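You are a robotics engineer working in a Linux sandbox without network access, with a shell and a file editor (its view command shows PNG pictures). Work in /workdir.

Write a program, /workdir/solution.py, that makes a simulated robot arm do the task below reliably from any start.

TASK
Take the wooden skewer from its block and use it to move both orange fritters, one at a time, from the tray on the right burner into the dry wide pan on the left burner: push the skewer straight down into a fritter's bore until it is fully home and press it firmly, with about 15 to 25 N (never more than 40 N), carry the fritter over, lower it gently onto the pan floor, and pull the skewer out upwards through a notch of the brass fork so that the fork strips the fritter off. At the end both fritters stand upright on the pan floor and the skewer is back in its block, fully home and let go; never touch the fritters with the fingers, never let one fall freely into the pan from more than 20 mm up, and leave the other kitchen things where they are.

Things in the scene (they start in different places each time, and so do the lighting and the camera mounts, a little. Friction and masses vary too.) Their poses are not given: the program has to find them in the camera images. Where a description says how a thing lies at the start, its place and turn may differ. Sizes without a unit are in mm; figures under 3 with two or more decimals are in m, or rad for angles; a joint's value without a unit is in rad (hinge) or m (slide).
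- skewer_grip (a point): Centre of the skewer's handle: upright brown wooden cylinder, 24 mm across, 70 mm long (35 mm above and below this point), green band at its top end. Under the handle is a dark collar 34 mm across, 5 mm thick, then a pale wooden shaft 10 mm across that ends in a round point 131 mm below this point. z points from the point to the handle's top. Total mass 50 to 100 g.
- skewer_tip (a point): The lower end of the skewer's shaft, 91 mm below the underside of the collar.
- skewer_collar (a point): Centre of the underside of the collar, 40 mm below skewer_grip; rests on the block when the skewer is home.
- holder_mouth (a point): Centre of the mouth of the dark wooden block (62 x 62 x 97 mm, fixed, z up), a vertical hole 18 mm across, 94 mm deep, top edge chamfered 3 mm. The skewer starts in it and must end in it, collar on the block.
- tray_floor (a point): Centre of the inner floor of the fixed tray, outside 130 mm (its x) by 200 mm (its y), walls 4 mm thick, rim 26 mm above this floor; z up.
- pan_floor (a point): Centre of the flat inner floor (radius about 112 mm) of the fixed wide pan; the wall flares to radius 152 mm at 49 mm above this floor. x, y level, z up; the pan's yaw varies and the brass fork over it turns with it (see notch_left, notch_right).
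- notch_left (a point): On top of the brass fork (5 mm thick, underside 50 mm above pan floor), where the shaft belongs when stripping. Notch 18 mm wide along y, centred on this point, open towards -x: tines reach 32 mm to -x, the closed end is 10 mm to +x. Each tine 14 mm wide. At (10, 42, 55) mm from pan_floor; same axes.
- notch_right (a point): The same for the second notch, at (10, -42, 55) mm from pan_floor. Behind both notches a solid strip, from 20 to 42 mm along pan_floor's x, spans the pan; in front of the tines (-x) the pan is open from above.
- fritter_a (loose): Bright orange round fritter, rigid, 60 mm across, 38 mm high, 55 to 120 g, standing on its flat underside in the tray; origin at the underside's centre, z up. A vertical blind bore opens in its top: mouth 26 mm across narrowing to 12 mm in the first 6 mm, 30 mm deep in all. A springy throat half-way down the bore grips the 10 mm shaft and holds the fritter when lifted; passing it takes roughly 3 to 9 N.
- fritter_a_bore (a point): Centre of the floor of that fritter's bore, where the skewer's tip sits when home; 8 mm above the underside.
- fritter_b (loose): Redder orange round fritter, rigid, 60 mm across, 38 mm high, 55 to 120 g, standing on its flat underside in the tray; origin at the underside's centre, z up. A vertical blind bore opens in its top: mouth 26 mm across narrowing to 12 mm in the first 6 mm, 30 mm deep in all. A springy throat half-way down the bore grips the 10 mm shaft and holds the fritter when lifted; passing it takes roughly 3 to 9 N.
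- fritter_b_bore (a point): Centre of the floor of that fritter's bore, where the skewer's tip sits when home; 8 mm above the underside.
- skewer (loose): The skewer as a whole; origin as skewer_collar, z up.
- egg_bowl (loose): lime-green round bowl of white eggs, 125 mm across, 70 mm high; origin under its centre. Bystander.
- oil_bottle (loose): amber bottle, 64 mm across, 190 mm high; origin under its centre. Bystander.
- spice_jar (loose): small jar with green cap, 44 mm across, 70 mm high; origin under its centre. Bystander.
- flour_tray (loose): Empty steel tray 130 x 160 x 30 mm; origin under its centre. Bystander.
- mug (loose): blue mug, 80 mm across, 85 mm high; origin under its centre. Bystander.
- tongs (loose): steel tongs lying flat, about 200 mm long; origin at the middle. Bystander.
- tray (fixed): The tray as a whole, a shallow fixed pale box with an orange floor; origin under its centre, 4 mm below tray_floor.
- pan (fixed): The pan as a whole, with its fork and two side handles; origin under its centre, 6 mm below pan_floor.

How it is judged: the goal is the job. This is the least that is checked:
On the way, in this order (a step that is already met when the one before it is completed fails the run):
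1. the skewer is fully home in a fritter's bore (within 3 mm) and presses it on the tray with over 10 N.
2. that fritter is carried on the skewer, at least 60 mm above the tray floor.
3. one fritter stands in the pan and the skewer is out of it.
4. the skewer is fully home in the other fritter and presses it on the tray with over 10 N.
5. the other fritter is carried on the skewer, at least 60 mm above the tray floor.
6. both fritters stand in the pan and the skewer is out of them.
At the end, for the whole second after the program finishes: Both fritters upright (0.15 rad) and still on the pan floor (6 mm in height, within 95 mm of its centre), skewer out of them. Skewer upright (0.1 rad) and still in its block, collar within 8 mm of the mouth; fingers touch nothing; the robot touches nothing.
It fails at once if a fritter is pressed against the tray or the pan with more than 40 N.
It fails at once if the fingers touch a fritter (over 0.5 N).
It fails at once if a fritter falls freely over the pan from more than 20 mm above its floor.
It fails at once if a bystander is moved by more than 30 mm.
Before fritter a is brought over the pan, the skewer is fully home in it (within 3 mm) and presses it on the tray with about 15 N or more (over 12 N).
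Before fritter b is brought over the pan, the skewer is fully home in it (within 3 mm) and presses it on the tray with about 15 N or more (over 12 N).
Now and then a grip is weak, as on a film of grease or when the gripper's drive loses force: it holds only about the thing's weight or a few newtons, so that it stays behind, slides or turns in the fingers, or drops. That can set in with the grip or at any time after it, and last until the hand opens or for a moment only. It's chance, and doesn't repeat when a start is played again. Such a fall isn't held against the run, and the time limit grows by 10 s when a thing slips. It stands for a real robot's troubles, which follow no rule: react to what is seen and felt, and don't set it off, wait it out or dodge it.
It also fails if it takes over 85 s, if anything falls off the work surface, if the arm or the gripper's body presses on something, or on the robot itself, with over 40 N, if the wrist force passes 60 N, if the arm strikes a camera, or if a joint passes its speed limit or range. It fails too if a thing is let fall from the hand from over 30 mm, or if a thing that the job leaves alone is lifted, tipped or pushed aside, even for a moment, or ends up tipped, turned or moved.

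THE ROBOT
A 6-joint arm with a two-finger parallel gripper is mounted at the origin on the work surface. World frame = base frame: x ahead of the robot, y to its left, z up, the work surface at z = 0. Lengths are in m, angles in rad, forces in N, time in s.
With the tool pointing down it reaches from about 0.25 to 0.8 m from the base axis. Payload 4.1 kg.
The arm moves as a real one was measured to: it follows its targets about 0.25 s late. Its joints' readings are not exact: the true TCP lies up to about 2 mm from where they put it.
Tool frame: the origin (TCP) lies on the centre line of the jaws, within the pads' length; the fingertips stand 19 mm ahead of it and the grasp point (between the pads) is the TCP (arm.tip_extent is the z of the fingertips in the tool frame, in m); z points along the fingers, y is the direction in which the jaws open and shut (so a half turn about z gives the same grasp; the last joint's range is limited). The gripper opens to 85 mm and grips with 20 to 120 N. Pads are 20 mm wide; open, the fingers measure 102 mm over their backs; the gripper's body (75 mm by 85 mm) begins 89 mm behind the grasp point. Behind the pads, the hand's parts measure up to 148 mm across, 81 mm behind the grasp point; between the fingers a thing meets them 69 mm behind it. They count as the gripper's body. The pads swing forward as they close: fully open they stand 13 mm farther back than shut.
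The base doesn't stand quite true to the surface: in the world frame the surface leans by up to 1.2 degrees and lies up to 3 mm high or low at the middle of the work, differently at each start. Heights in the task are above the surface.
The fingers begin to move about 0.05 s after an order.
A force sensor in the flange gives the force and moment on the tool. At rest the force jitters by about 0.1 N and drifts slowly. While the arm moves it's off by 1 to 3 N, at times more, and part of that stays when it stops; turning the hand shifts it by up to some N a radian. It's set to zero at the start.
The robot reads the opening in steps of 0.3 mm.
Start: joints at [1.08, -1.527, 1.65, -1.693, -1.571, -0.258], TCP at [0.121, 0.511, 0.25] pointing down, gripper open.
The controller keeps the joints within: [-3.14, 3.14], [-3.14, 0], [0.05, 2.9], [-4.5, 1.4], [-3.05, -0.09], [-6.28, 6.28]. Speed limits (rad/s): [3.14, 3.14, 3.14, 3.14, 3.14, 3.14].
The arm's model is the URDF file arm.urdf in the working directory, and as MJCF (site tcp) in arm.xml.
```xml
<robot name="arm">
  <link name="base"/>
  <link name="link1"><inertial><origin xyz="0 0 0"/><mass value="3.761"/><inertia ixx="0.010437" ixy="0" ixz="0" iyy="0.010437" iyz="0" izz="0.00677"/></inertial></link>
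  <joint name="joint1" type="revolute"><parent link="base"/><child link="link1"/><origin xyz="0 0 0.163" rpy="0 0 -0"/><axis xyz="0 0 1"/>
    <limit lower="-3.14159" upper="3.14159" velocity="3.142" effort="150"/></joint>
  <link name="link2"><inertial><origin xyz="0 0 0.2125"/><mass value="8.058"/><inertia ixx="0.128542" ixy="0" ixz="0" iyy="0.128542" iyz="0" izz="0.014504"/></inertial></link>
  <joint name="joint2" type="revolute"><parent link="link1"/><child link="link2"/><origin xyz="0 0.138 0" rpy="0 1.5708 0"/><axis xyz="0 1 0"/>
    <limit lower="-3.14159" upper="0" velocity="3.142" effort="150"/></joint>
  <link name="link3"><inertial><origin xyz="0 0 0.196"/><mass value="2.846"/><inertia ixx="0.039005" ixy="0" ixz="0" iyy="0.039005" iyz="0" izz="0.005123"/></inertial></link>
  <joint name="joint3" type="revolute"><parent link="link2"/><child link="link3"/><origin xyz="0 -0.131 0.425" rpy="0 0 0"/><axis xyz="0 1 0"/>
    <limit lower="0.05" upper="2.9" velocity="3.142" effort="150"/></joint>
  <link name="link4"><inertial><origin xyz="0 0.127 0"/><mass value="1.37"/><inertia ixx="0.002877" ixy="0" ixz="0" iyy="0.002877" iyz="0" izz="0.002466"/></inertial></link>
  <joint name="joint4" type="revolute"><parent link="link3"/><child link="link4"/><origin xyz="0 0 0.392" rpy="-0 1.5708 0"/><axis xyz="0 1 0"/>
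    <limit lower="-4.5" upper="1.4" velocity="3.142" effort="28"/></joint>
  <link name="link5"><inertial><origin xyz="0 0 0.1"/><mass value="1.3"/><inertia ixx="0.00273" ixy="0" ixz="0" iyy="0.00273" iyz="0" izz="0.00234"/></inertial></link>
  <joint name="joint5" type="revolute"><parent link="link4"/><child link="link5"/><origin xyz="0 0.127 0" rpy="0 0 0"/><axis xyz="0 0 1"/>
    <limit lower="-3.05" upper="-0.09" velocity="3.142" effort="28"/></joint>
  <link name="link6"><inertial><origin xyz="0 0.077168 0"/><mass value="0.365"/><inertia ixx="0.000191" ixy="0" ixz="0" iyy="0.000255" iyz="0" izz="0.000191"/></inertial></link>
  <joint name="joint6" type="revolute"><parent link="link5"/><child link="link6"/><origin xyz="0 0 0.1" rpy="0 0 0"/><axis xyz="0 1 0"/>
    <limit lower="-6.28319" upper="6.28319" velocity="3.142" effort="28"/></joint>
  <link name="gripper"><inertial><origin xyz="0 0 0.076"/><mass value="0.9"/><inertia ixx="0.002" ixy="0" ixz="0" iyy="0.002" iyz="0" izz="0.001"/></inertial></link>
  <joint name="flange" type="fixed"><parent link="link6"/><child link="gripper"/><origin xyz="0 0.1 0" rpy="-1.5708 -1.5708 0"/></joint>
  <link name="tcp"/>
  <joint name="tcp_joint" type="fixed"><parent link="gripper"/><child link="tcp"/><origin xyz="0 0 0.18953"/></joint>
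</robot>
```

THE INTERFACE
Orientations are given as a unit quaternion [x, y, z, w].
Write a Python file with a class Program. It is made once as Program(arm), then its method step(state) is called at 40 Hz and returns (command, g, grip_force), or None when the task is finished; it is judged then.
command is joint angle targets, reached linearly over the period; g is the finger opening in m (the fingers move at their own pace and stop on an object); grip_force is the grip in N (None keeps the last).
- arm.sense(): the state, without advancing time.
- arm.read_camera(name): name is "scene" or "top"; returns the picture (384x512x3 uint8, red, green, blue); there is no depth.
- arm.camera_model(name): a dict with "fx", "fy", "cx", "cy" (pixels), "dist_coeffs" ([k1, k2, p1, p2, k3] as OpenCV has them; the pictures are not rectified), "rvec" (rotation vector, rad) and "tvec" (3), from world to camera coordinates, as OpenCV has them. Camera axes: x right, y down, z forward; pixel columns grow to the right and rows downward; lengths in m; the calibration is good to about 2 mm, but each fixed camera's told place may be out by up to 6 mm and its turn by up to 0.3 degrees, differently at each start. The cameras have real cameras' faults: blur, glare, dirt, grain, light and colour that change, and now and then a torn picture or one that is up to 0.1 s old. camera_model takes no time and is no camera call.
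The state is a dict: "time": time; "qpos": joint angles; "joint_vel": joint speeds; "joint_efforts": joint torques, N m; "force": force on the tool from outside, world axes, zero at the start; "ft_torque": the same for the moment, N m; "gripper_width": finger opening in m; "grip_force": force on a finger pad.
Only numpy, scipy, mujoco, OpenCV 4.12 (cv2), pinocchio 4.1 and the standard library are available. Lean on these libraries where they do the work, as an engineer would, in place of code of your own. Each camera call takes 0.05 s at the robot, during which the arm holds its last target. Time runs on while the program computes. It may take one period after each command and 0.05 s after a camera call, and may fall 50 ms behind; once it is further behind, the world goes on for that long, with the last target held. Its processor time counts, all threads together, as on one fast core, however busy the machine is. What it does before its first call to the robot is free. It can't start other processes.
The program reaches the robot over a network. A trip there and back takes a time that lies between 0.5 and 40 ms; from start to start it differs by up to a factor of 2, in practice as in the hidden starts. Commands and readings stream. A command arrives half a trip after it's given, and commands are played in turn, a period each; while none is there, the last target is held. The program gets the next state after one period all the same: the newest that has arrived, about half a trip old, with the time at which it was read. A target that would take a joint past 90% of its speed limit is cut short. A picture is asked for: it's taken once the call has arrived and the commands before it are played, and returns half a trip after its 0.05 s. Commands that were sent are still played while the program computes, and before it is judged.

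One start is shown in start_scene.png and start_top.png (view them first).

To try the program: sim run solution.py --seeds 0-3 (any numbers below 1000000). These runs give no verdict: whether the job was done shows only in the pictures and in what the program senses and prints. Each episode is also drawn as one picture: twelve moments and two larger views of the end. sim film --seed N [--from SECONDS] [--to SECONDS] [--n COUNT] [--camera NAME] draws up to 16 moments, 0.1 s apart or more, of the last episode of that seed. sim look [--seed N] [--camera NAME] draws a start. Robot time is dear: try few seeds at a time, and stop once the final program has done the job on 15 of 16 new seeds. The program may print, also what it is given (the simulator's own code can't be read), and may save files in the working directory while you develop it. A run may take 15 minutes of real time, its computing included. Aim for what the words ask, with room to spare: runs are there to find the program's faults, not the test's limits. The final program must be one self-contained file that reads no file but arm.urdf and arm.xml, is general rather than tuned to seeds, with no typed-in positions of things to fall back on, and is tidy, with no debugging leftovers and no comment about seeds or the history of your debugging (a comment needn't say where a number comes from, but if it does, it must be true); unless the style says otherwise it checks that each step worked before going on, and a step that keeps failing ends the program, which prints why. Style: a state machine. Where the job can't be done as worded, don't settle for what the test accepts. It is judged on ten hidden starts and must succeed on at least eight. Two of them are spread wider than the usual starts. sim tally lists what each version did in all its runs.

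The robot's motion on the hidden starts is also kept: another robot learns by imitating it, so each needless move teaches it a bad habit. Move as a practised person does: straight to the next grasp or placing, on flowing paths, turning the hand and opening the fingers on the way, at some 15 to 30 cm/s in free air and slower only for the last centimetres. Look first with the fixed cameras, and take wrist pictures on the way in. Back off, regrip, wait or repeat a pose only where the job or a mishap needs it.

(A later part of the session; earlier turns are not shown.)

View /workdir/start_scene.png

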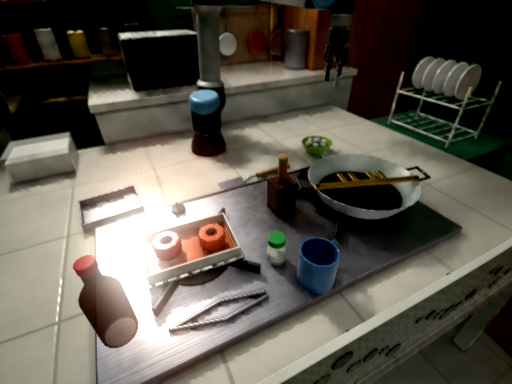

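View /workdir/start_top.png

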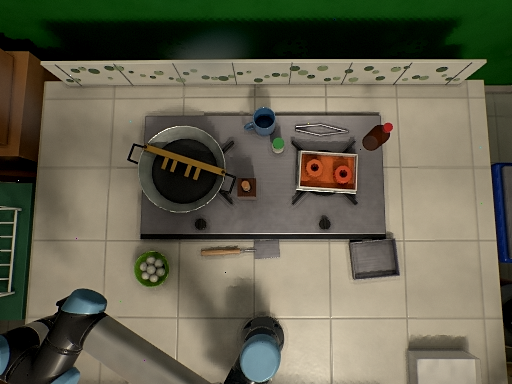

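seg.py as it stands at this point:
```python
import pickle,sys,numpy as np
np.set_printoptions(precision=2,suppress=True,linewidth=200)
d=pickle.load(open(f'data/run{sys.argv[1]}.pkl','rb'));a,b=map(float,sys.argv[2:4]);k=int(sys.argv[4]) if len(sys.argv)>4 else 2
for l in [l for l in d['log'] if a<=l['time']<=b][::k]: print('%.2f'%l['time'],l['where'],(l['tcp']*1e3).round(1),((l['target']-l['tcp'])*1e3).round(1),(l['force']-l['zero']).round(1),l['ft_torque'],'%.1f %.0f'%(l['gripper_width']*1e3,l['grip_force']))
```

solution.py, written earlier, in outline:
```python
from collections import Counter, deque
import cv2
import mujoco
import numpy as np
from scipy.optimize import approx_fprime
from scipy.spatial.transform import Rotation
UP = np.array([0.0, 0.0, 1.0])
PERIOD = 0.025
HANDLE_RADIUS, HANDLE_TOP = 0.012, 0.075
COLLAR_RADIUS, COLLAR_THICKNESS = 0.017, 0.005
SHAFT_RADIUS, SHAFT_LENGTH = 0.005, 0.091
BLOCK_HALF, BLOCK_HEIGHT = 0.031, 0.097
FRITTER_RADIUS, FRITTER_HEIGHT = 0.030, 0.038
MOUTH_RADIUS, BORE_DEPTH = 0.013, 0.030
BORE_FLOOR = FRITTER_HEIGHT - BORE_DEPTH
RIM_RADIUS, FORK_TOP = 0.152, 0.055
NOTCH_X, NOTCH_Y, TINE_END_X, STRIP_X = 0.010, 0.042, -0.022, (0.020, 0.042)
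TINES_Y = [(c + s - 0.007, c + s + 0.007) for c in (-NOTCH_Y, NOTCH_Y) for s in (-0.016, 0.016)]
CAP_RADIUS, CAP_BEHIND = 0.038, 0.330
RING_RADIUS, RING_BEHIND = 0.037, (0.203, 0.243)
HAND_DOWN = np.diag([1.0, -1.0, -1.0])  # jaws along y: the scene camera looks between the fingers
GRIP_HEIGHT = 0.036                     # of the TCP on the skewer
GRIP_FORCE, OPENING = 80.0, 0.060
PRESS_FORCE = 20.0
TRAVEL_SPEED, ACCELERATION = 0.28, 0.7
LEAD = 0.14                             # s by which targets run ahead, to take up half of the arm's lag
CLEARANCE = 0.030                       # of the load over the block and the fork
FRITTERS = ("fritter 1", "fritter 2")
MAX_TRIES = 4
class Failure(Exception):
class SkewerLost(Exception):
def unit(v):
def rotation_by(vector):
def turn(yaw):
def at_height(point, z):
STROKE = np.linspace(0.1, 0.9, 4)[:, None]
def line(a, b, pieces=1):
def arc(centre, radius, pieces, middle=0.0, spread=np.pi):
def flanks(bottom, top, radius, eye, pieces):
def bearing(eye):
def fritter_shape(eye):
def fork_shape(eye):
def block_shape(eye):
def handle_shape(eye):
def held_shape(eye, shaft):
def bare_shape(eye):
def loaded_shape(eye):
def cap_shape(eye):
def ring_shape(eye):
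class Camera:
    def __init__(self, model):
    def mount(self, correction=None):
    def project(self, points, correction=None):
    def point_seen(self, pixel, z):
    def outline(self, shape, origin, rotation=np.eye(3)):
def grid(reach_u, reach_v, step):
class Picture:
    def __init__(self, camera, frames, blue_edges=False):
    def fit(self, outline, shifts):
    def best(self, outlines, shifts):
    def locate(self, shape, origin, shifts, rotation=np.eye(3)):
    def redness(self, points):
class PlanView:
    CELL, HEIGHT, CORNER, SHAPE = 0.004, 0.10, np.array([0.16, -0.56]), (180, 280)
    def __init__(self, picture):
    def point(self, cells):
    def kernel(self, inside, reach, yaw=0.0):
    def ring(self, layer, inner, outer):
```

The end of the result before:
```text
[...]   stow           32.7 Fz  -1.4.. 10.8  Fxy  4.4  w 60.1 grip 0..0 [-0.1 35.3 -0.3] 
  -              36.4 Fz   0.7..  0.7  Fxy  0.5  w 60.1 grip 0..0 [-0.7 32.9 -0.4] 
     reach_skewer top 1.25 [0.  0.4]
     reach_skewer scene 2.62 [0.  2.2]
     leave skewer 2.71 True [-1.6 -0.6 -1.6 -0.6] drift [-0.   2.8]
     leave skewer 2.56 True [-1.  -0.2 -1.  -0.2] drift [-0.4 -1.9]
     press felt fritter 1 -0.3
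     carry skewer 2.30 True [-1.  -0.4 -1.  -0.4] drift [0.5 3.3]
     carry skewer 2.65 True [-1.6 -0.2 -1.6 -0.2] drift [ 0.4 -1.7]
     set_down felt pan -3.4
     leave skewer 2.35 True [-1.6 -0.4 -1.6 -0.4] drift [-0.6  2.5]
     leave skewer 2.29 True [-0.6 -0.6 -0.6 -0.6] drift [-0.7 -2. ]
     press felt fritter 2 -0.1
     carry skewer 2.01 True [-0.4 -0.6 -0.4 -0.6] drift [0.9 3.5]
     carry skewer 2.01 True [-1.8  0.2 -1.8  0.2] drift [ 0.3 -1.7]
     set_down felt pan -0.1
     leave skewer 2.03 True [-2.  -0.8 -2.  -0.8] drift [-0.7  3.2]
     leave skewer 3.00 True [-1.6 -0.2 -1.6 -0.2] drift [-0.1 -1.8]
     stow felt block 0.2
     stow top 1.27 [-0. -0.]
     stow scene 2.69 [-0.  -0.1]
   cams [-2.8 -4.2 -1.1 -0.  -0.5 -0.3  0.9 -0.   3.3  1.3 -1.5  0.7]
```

```bash
cd /workdir; python seg.py 7 4.6 13.4 8; cat > cal.py <<'E'
import pickle,sys
from solution import *
from scipy.optimize import least_squares
from scipy.interpolate import CubicSpline
np.set_printoptions(precision=2,suppress=True,linewidth=200)
K=Kinematics();R=[]
for s in sys.argv[1:]:
    d=pickle.load(open(f'data/run{s}.pkl','rb'));L=d['log'];T=[l['time'] for l in L];Q=np.array([l['qpos'] for l in L])
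    T,i=np.unique(T,return_index=True);q=CubicSpline(T,Q[i]);C={n:Camera(d['cam'][n]) for n in d['cam']}
    F=d['frames'];m=find_landmarks(Picture(C['top'],[f['img'] for f in F[:3]]),Picture(C['scene'],[f['img'] for f in F[3:6]]));del m['handle']
    obs=[];sk={e['frame']:e for e in d['ev'] if e['kind']=='skewer'}
    for k,f in enumerate(F):
        if k<6: continue
        n=f['name'];c=C[n];P=Picture(c,[f['img']],n=='top');t=min(f['time']-.055,T[-1]);p,r=K.forward(q(t));R5=K.data.body('link5').xmat.reshape(3,3).copy()
        sh,b=(cap_shape,CAP_BEHIND) if n=='top' else (ring_shape,RING_BEHIND[1])
        px,sc=P.locate(sh,p-b*r[:,2],grid(8,10,1))
        v=np.linalg.norm(K.forward(q(t-.01))[0]-p)*100
        if px[1]>12: obs.append((n,p,r,R5,px,v))
        if k in sk:
            e=sk[k];obs.append(('sk',p,r,R5,c.project(skewer_point(e['held'],e['pose'],-.04),e['correction'])+e['surprise'][0],v))
    R.append((s,C,m,obs))
print(R5)
def res(x,show=False):
    out=[];g=x[:5]*1e-3
    for j,(s,C,m,obs) in enumerate(R):
        y=x[5+j*28:5+j*28+28]*1e-3;c={'top':y[:6],'scene':y[6:12]};e=y[12:15];hx=y[27]
        out+=[y[:12]/np.array(([.0035]*3+[.0025]*3)*2),e/.0007,[hx/.0015]]
        for k,l in enumerate(m.values()):
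            for n in C: out.append((C[n].project(l.point+y[15+3*k:18+3*k],c[n])-l.pixels[n])/.4)
        by={'top':[],'scene':[],'sk':[]}
        for n,p,r,R5,px,v in obs:
            if n=='top': a=C[n].project(p+e-CAP_BEHIND*r[:,2]+R5@g[:3],c[n])-px
            elif n=='scene': a=C[n].project(p+e-(RING_BEHIND[1]+g[3])*r[:,2],c[n])-px
            else: a=(C['scene'].project(p+e+r@[hx,0,.076],c['scene'])-px+[g[4]*0,0])*[1,.2]
            by[n].append(a);out.append(a/[.6,.6+5*v])
        if show: print(s,y[:12]*1e3,e*1e3,'%.1f'%(hx*1e3));[print('    ',n,np.array(b)[:,0].round(1),np.array(b)[:,1].round(1)) for n,b in by.items()]
    return np.concatenate(out)
r=least_squares(res,np.zeros(5+28*len(R)),loss='soft_l1',max_nfev=8);res(r.x,True);print('cap offs link5, ring',r.x[:4],np.sqrt(np.diag(np.linalg.pinv(r.jac.T@r.jac)))[:4])
E
python cal.py 0 1 2 3 4 5 6 7 8 9
```

```text
4.61 grasp [437.8 -25.5 153.8] [-0.1 -0.   1.4] [-0.1  0.6  0.2] [-0.05  0.   -0.02] 39.2 0
4.81 leave [437.8 -25.5 155. ] [-0.2  0.   0.8] [-0.5  0.4  1.1] [ 0.08  0.2  -0.01] 21.7 78
5.01 leave [437.5 -25.4 158.2] [ 0.1 -0.1 15. ] [-0.  -0.  -2.6] [-0.04 -0.01 -0.01] 22.4 42
5.21 leave [438.1 -25.7 184.6] [-0.4  0.2 27.4] [ 0.7 -0.6 -3.1] [-0.05 -0.   -0.03] 23.2 20
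5.41 leave [438.7 -25.9 226. ] [-1.   0.4 25.9] [ 0.6 -0.3 -2.4] [-0.05 -0.02 -0.03] 23.2 20
5.66 leave [439.  -26.5 271.2] [ 3.8 -6.6 11.3] [-0.1  0.1 -2.7] [ 0.02  0.04 -0.01] 23.2 20
5.86 leave [448.1 -40.2 291.9] [ 11.5 -18.2  -0.9] [-0.8  0.8 -0.2] [ 0.01  0.03 -0.01] 23.2 20
6.06 leave [468.  -69.8 293.4] [ 18.7 -29.3  -2.4] [-0.7  1.3 -2.9] [ 0.09  0.07 -0.01] 23.2 20
6.26 leave [ 498.5 -114.6  292.4] [ 17.1 -27.9  -1.5] [-0.   0.8 -1.3] [-0.05 -0.02 -0.  ] 23.2 20
6.46 leave [ 524.4 -154.4  291.3] [  9.1 -15.   -6.9] [ 0.6 -0.6 -1.9] [-0.11 -0.06 -0.  ] 23.2 20
6.66 leave [ 538.4 -176.2  278.5] [  1.1  -2.3 -15.5] [ 1.1 -0.7 -0.9] [-0.12 -0.07 -0.02] 23.2 20
6.86 leave [ 541.  -180.4  254.6] [ -1.3   1.6 -11. ] [ 0.8 -0.5 -1.6] [-0.06 -0.02 -0.02] 23.2 20
7.11 spear [ 540.  -179.2  237.4] [-0.3  0.4 -3.8] [ 0.4 -0.2 -1.7] [-0.04 -0.01 -0.03] 23.2 20
7.31 spear [ 539.8 -178.9  229.1] [-0.1  0.1 -3.7] [ 0.5  0.  -1.4] [-0.03 -0.01 -0.03] 23.2 20
7.51 spear [ 539.7 -178.8  223.2] [ 0.   0.  -2.1] [-0.3 -0.2  0.2] [-0.04 -0.01 -0.01] 23.2 20
7.71 spear [ 539.7 -178.8  219.2] [ 0.   0.  -2.5] [ 0.2 -0.1  0.5] [-0.04 -0.03 -0.02] 23.2 20
7.91 spear [ 539.7 -178.8  214.9] [ 0.  -0.  -2.6] [ 0.1 -0.  -0.1] [-0.03 -0.01 -0.02] 23.2 20
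8.11 spear [ 539.7 -178.8  210.5] [ 0.  -0.  -2.7] [ 0.  -0.1 -0.3] [-0.03 -0.03 -0.01] 23.2 20
8.31 spear [ 539.7 -178.8  206.1] [ 0.  -0.  -2.7] [-0.2 -0.3  0.7] [ 0.1   0.04 -0.02] 23.2 20
8.51 spear [ 539.7 -178.7  201.7] [ 0.  -0.1 -2.7] [-0.1  0.4  0.6] [ 0.19  0.02 -0.02] 23.2 20
8.71 spear [ 539.7 -178.7  197.3] [ 0.  -0.1 -2.7] [0.1 0.3 0. ] [ 0.19  0.02 -0.02] 23.2 20
8.91 press [ 539.7 -178.7  193. ] [ 0.  -0.1 -1.5] [0.1 0.4 1.1] [ 0.17  0.06 -0.01] 23.2 20
9.11 press [ 539.8 -178.7  191. ] [-0.1 -0.1 -0.6] [0.1 1.  2.5] [ 0.28 -0.02 -0.01] 23.2 21
9.31 press [ 539.8 -178.7  190.1] [-0.1 -0.1 -0.7] [-0.1  0.6  2.5] [ 0.26 -0.01 -0.03] 23.2 20
9.51 press [ 539.8 -178.7  189.1] [-0.1 -0.  -0.8] [-0.   0.7  2.7] [ 0.24 -0.01 -0.02] 23.2 20
9.71 press [ 539.8 -178.7  188.1] [-0.1 -0.  -0.8] [-0.2  0.8  2.7] [ 0.23 -0.03 -0.01] 23.2 20
9.91 press [ 539.8 -178.7  187. ] [-0.1 -0.  -0.8] [0.1 0.7 3. ] [ 0.24 -0.02 -0.02] 23.2 20
10.11 press [ 539.8 -178.7  186. ] [-0.1 -0.  -0.8] [0.1 0.7 2.6] [ 0.23 -0.02 -0.01] 23.2 20
10.31 press [ 539.8 -178.7  185. ] [-0.1 -0.  -0.8] [-0.   0.7  2.4] [ 0.23 -0.01 -0.02] 23.2 20
10.51 press [ 539.8 -178.8  183.9] [-0.1 -0.  -0.8] [-0.1  0.6  2.5] [ 0.21  0.01 -0.02] 23.2 20
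10.71 press [ 539.8 -178.7  182.9] [-0.1 -0.  -0.8] [-0.2  0.6  2.6] [ 0.2  -0.02 -0.03] 23.2 20
10.91 press [ 539.8 -178.7  181.7] [-0.  -0.  -0.8] [0.1 0.2 1.3] [ 0.06 -0.05 -0.01] 21.9 78
11.11 press [ 539.8 -178.8  180.8] [-0.1 -0.  -0.8] [0.2 0.3 2.1] [ 0.17  0.02 -0.03] 21.9 78
11.31 press [ 539.8 -178.8  179.7] [-0.1 -0.  -0.8] [0.2 0.2 2.6] [ 0.18  0.   -0.02] 21.9 78
11.51 press [ 539.8 -178.8  178.7] [-0.1 -0.  -0.8] [0.3 0.3 2.6] [ 0.19  0.01 -0.03] 21.9 78
11.71 press [ 539.8 -178.7  177.6] [-0.1 -0.  -0.8] [0.1 0.3 2.5] [ 0.17  0.02 -0.04] 21.9 78
11.91 press [ 539.8 -178.7  176.5] [-0.1 -0.  -0.8] [0.1 0.5 2.2] [ 0.18  0.01 -0.04] 21.9 78
12.11 press [ 539.8 -178.7  175.4] [-0.1 -0.  -0.8] [0.2 0.5 2.1] [ 0.21  0.02 -0.03] 21.9 78
12.31 press [ 539.8 -178.7  174.3] [-0.1 -0.1 -0.8] [0.3 0.4 2.1] [ 0.21  0.03 -0.01] 21.9 78
12.51 press [ 540.  -178.8  173.8] [-0.3 -0.  -1. ] [-1.1  1.4 10.2] [ 0.63  0.49 -0.04] 21.9 79
12.71 press [ 540.1 -178.8  173.5] [-0.4  0.  -1.2] [-1.9  2.5 15. ] [ 0.91  0.82 -0.03] 21.9 80
12.91 press [ 540.2 -178.8  173.4] [-0.5  0.1 -1.4] [-2.1  2.9 17.5] [ 1.06  1.   -0.04] 21.9 80
13.11 press [ 540.2 -178.9  173.4] [-0.5  0.1 -1.4] [-2.5  3.1 18.7] [ 1.15  1.11 -0.04] 21.9 80
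[[-0.25  0.    0.97]
 [-0.97 -0.   -0.25]
 [ 0.   -1.    0.  ]]
0 [-2.29  1.23 -1.22  1.08  0.02 -0.32 -0.65  2.16 -4.82 -2.63  2.69  0.75] [ 0.37 -0.2   1.47] -3.1
     top [-0.2  0.1  0.4  0.  -1.  -0.3] [-0.6  0.3  1.5  0.6  0.1 -0.7]
     scene [ 0.8 -0.6  0.2  0.4  0.1 -0.6 -1.6 -1.5  0.1 -0.6] [-0.   1.2 -0.1  0.2  1.6  0.9 -0.5  0.5  1.3  0.2]
     sk [ 0.2  0.2  0.2 -0.2  0.1  0.   0.6  0.3  0.2  0.3] [ 0.  -0.3 -0.1 -0.2 -0.3 -0.5 -0.3 -0.3 -0.2 -0.3]
1 [ 2.69 -6.99  0.63 -1.63  0.04  0.57  1.09  1.03  2.48  1.06 -0.37 -0.51] [-0.98 -0.12 -0.2 ] -1.8
     top [0.8 1.5 0.7] [-1.1 -1.7  0.4]
     scene [-0.3 -0.4  0.4  0.3  0.3 -0.2 -1.1] [-0.4  0.3 -0.7 -0.6  0.2 -0.1 -1.2]
     sk [ 0.7  1.2  0.9  0.1 -0.2  0.9] [ 0.1  0.3  0.1 -0.   0.  -0.1]
2 [-3.77 -0.07 -1.46  0.65 -0.2  -0.79  2.15 -0.98  2.03 -0.19  0.1  -0.42] [0.24 0.05 0.23] -1.1
     top [ 0.  -0.  -0.4  0.   0.  -0. ] [ 0.2  0.1  0.5  0.3  0.3 -0.1]
     scene [-0.3 -0.1  0.1  0.3 -0.1 -0.2 -0.6 -0.6  0.2  0.1] [ 0.3  0.3 -0.1  0.2  1.5  0.7 -0.4 -0.5  1.3 -0.3]
     sk [ 1.1  0.1  0.2 -0.2 -0.2 -0.  -0.1  0.1  0.1  0.7] [ 0.2  0.   0.2  0.   0.2 -0.   0.1  0.1  0.2  0.1]
3 [-0.28  2.   -1.92 -0.71  0.35 -0.72  1.17 -1.72  1.48 -2.78  0.1  -0.58] [-0.   -0.16  0.17] -4.1
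     top [-0.2  0.1  0.3 -0.2 -0.1 -0.2] [-0.3 -0.1  0.5  0.2  0.4 -0.6]
     scene [ 1.3 -0.2 -0.2 -0.  -0.1  0.  -0.5 -0.7 -0.3  0.2 -0.2] [-0.  -0.6  0.1  0.4  0.7  0.3  0.2 -0.1  0.4 -0.7 -0.2]
     sk [ 0.4  0.3  0.4 -0.1 -0.2  0.7  0.5 -0.2  0.1  0.9] [ 0.1  0.   0.1 -0.1  0.1 -0.   0.   0.4  0.1  0.1]
4 [ 1.91  0.52  0.34 -0.22  0.91  0.01  0.87 -0.55 -3.01 -1.5   0.38  1.62] [-0.78 -0.03  0.64] -3.1
     top [-0.2] [-1.6]
     scene [-0.6 -0.8 -0.5 -1.1 -0.   0.2 -0.3  0.1  0.3  0.2  0.6] [ 0.4  1.2  0.2  0.4  1.   0.1 -0.1  0.5  1.8  0.9  0.5]
     sk [ 0.5  0.6 -0.1  0.1 -0.2  0.   0.3  0.2  0.2  0.8] [-0.2 -0.  -0.4 -0.3 -0.3 -0.4 -0.3 -0.1 -0.1 -0.2]
5 [ 1.15  0.25  1.18 -0.1   0.08  0.29 -0.31 -0.06 -1.65 -3.83  0.65 -0.36] [-0.16 -0.08 -0.05] -0.5
     top [ 0.1 -0.2] [ 0.  -0.3]
     scene [ 0.3 -0.7  0.3  0.3  0.6  0.3 -1.  -0.7 -0.  -0.2 -1.  -0.2] [-0.   0.6  0.3 -0.  -0.4  0.1 -0.5 -0.3  0.9  0.2  1.2 -0.5]
     sk [-0.2  0.9  0.7  0.2 -0.4  0.9  0.6  0.  -0.3  0.1] [ 0.3  0.1  0.2  0.   0.2 -0.  -0.3 -0.   0.3  0.3]
6 [ 2.86  0.35  3.28 -1.33  0.14  1.1   0.78 -1.32 -1.17 -1.43  1.15  0.55] [-0.43 -0.09 -0.09] -3.5
     top [ 0.1  0.3 -1.   0.2 -0.   0. ] [-0.6  0.  -0.3  0.4 -0.3 -0.6]
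     scene [ 0.1 -0.3 -0.6 -0.2  0.2 -0.  -0.2  0.   0.1 -0.  -0.2] [ 0.1  0.6 -0.2  0.9  0.9  0.6 -0.5  0.8  0.5  0.4 -0.4]
     sk [ 0.5  0.1  0.4  0.2 -0.1  0.1  0.5 -0.  -0.   0.5] [-0.4 -0.4 -0.1 -0.3 -0.  -0.5 -0.1 -0.1 -0.  -0.1]
7 [ 1.29  1.38  0.52 -0.84  0.43  0.38 -0.01 -0.57 -1.57 -0.14  0.68 -0.36] [-0.32 -0.23  0.  ] -1.1
     top [-0.1] [-1.6]
     scene [ 1.8 -0.6 -0.5] [ 0.4  0.3 -0.3]
     sk [0.6 0.8] [0.2 0.2]
8 [ 0.34  2.56 -1.03 -0.29 -0.61 -1.5  -0.33 -0.48  2.32 -3.1   0.59 -2.43] [ 0.11 -0.47 -0.06] -0.5
     top [-0.3 -0.1  0. ] [-0.9 -0.7  0.5]
     scene [ 0.   0.1 -0.3 -0.3 -0.3 -0.3 -0.1] [-0.8 -0.3 -0.6 -0.1 -0.8 -0.9  0. ]
     sk [ 0.7  1.2  1.4 -0.3 -0.9  1.4] [0.4 0.4 0.5 0.2 0.3 0.3]
9 [-4.58 -1.32  0.59  0.71  0.8  -1.03  4.07 -1.53 -0.14 -0.9   0.26  2.06] [0.32 0.09 0.5 ] -3.0
     top [ 0.1  0.7 -0.3  0.1 -0.2 -0. ] [ 0.1 -0.1  0.9  0.3  0.4  0.2]
     scene [-0.4 -0.2 -0.3  0.3  0.3 -0.1 -0.5 -0.1  0.5  0.2 -0.4] [ 0.3  0.4  0.3  0.3  0.7  1.  -0.5  0.3  1.2  1.4  0.1]
     sk [ 0.5  0.1  0.2  0.2 -0.2 -0.2 -0.2  0.4  0.2  0.5] [-0.1 -0.4 -0.2 -0.3 -0.1 -0.4 -0.2 -0.3 -0.  -0.3]
cap offs link5, ring [-2.33 -0.88 -1.68 -4.6 ] [0.59 3.18 1.8  0.95]
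```

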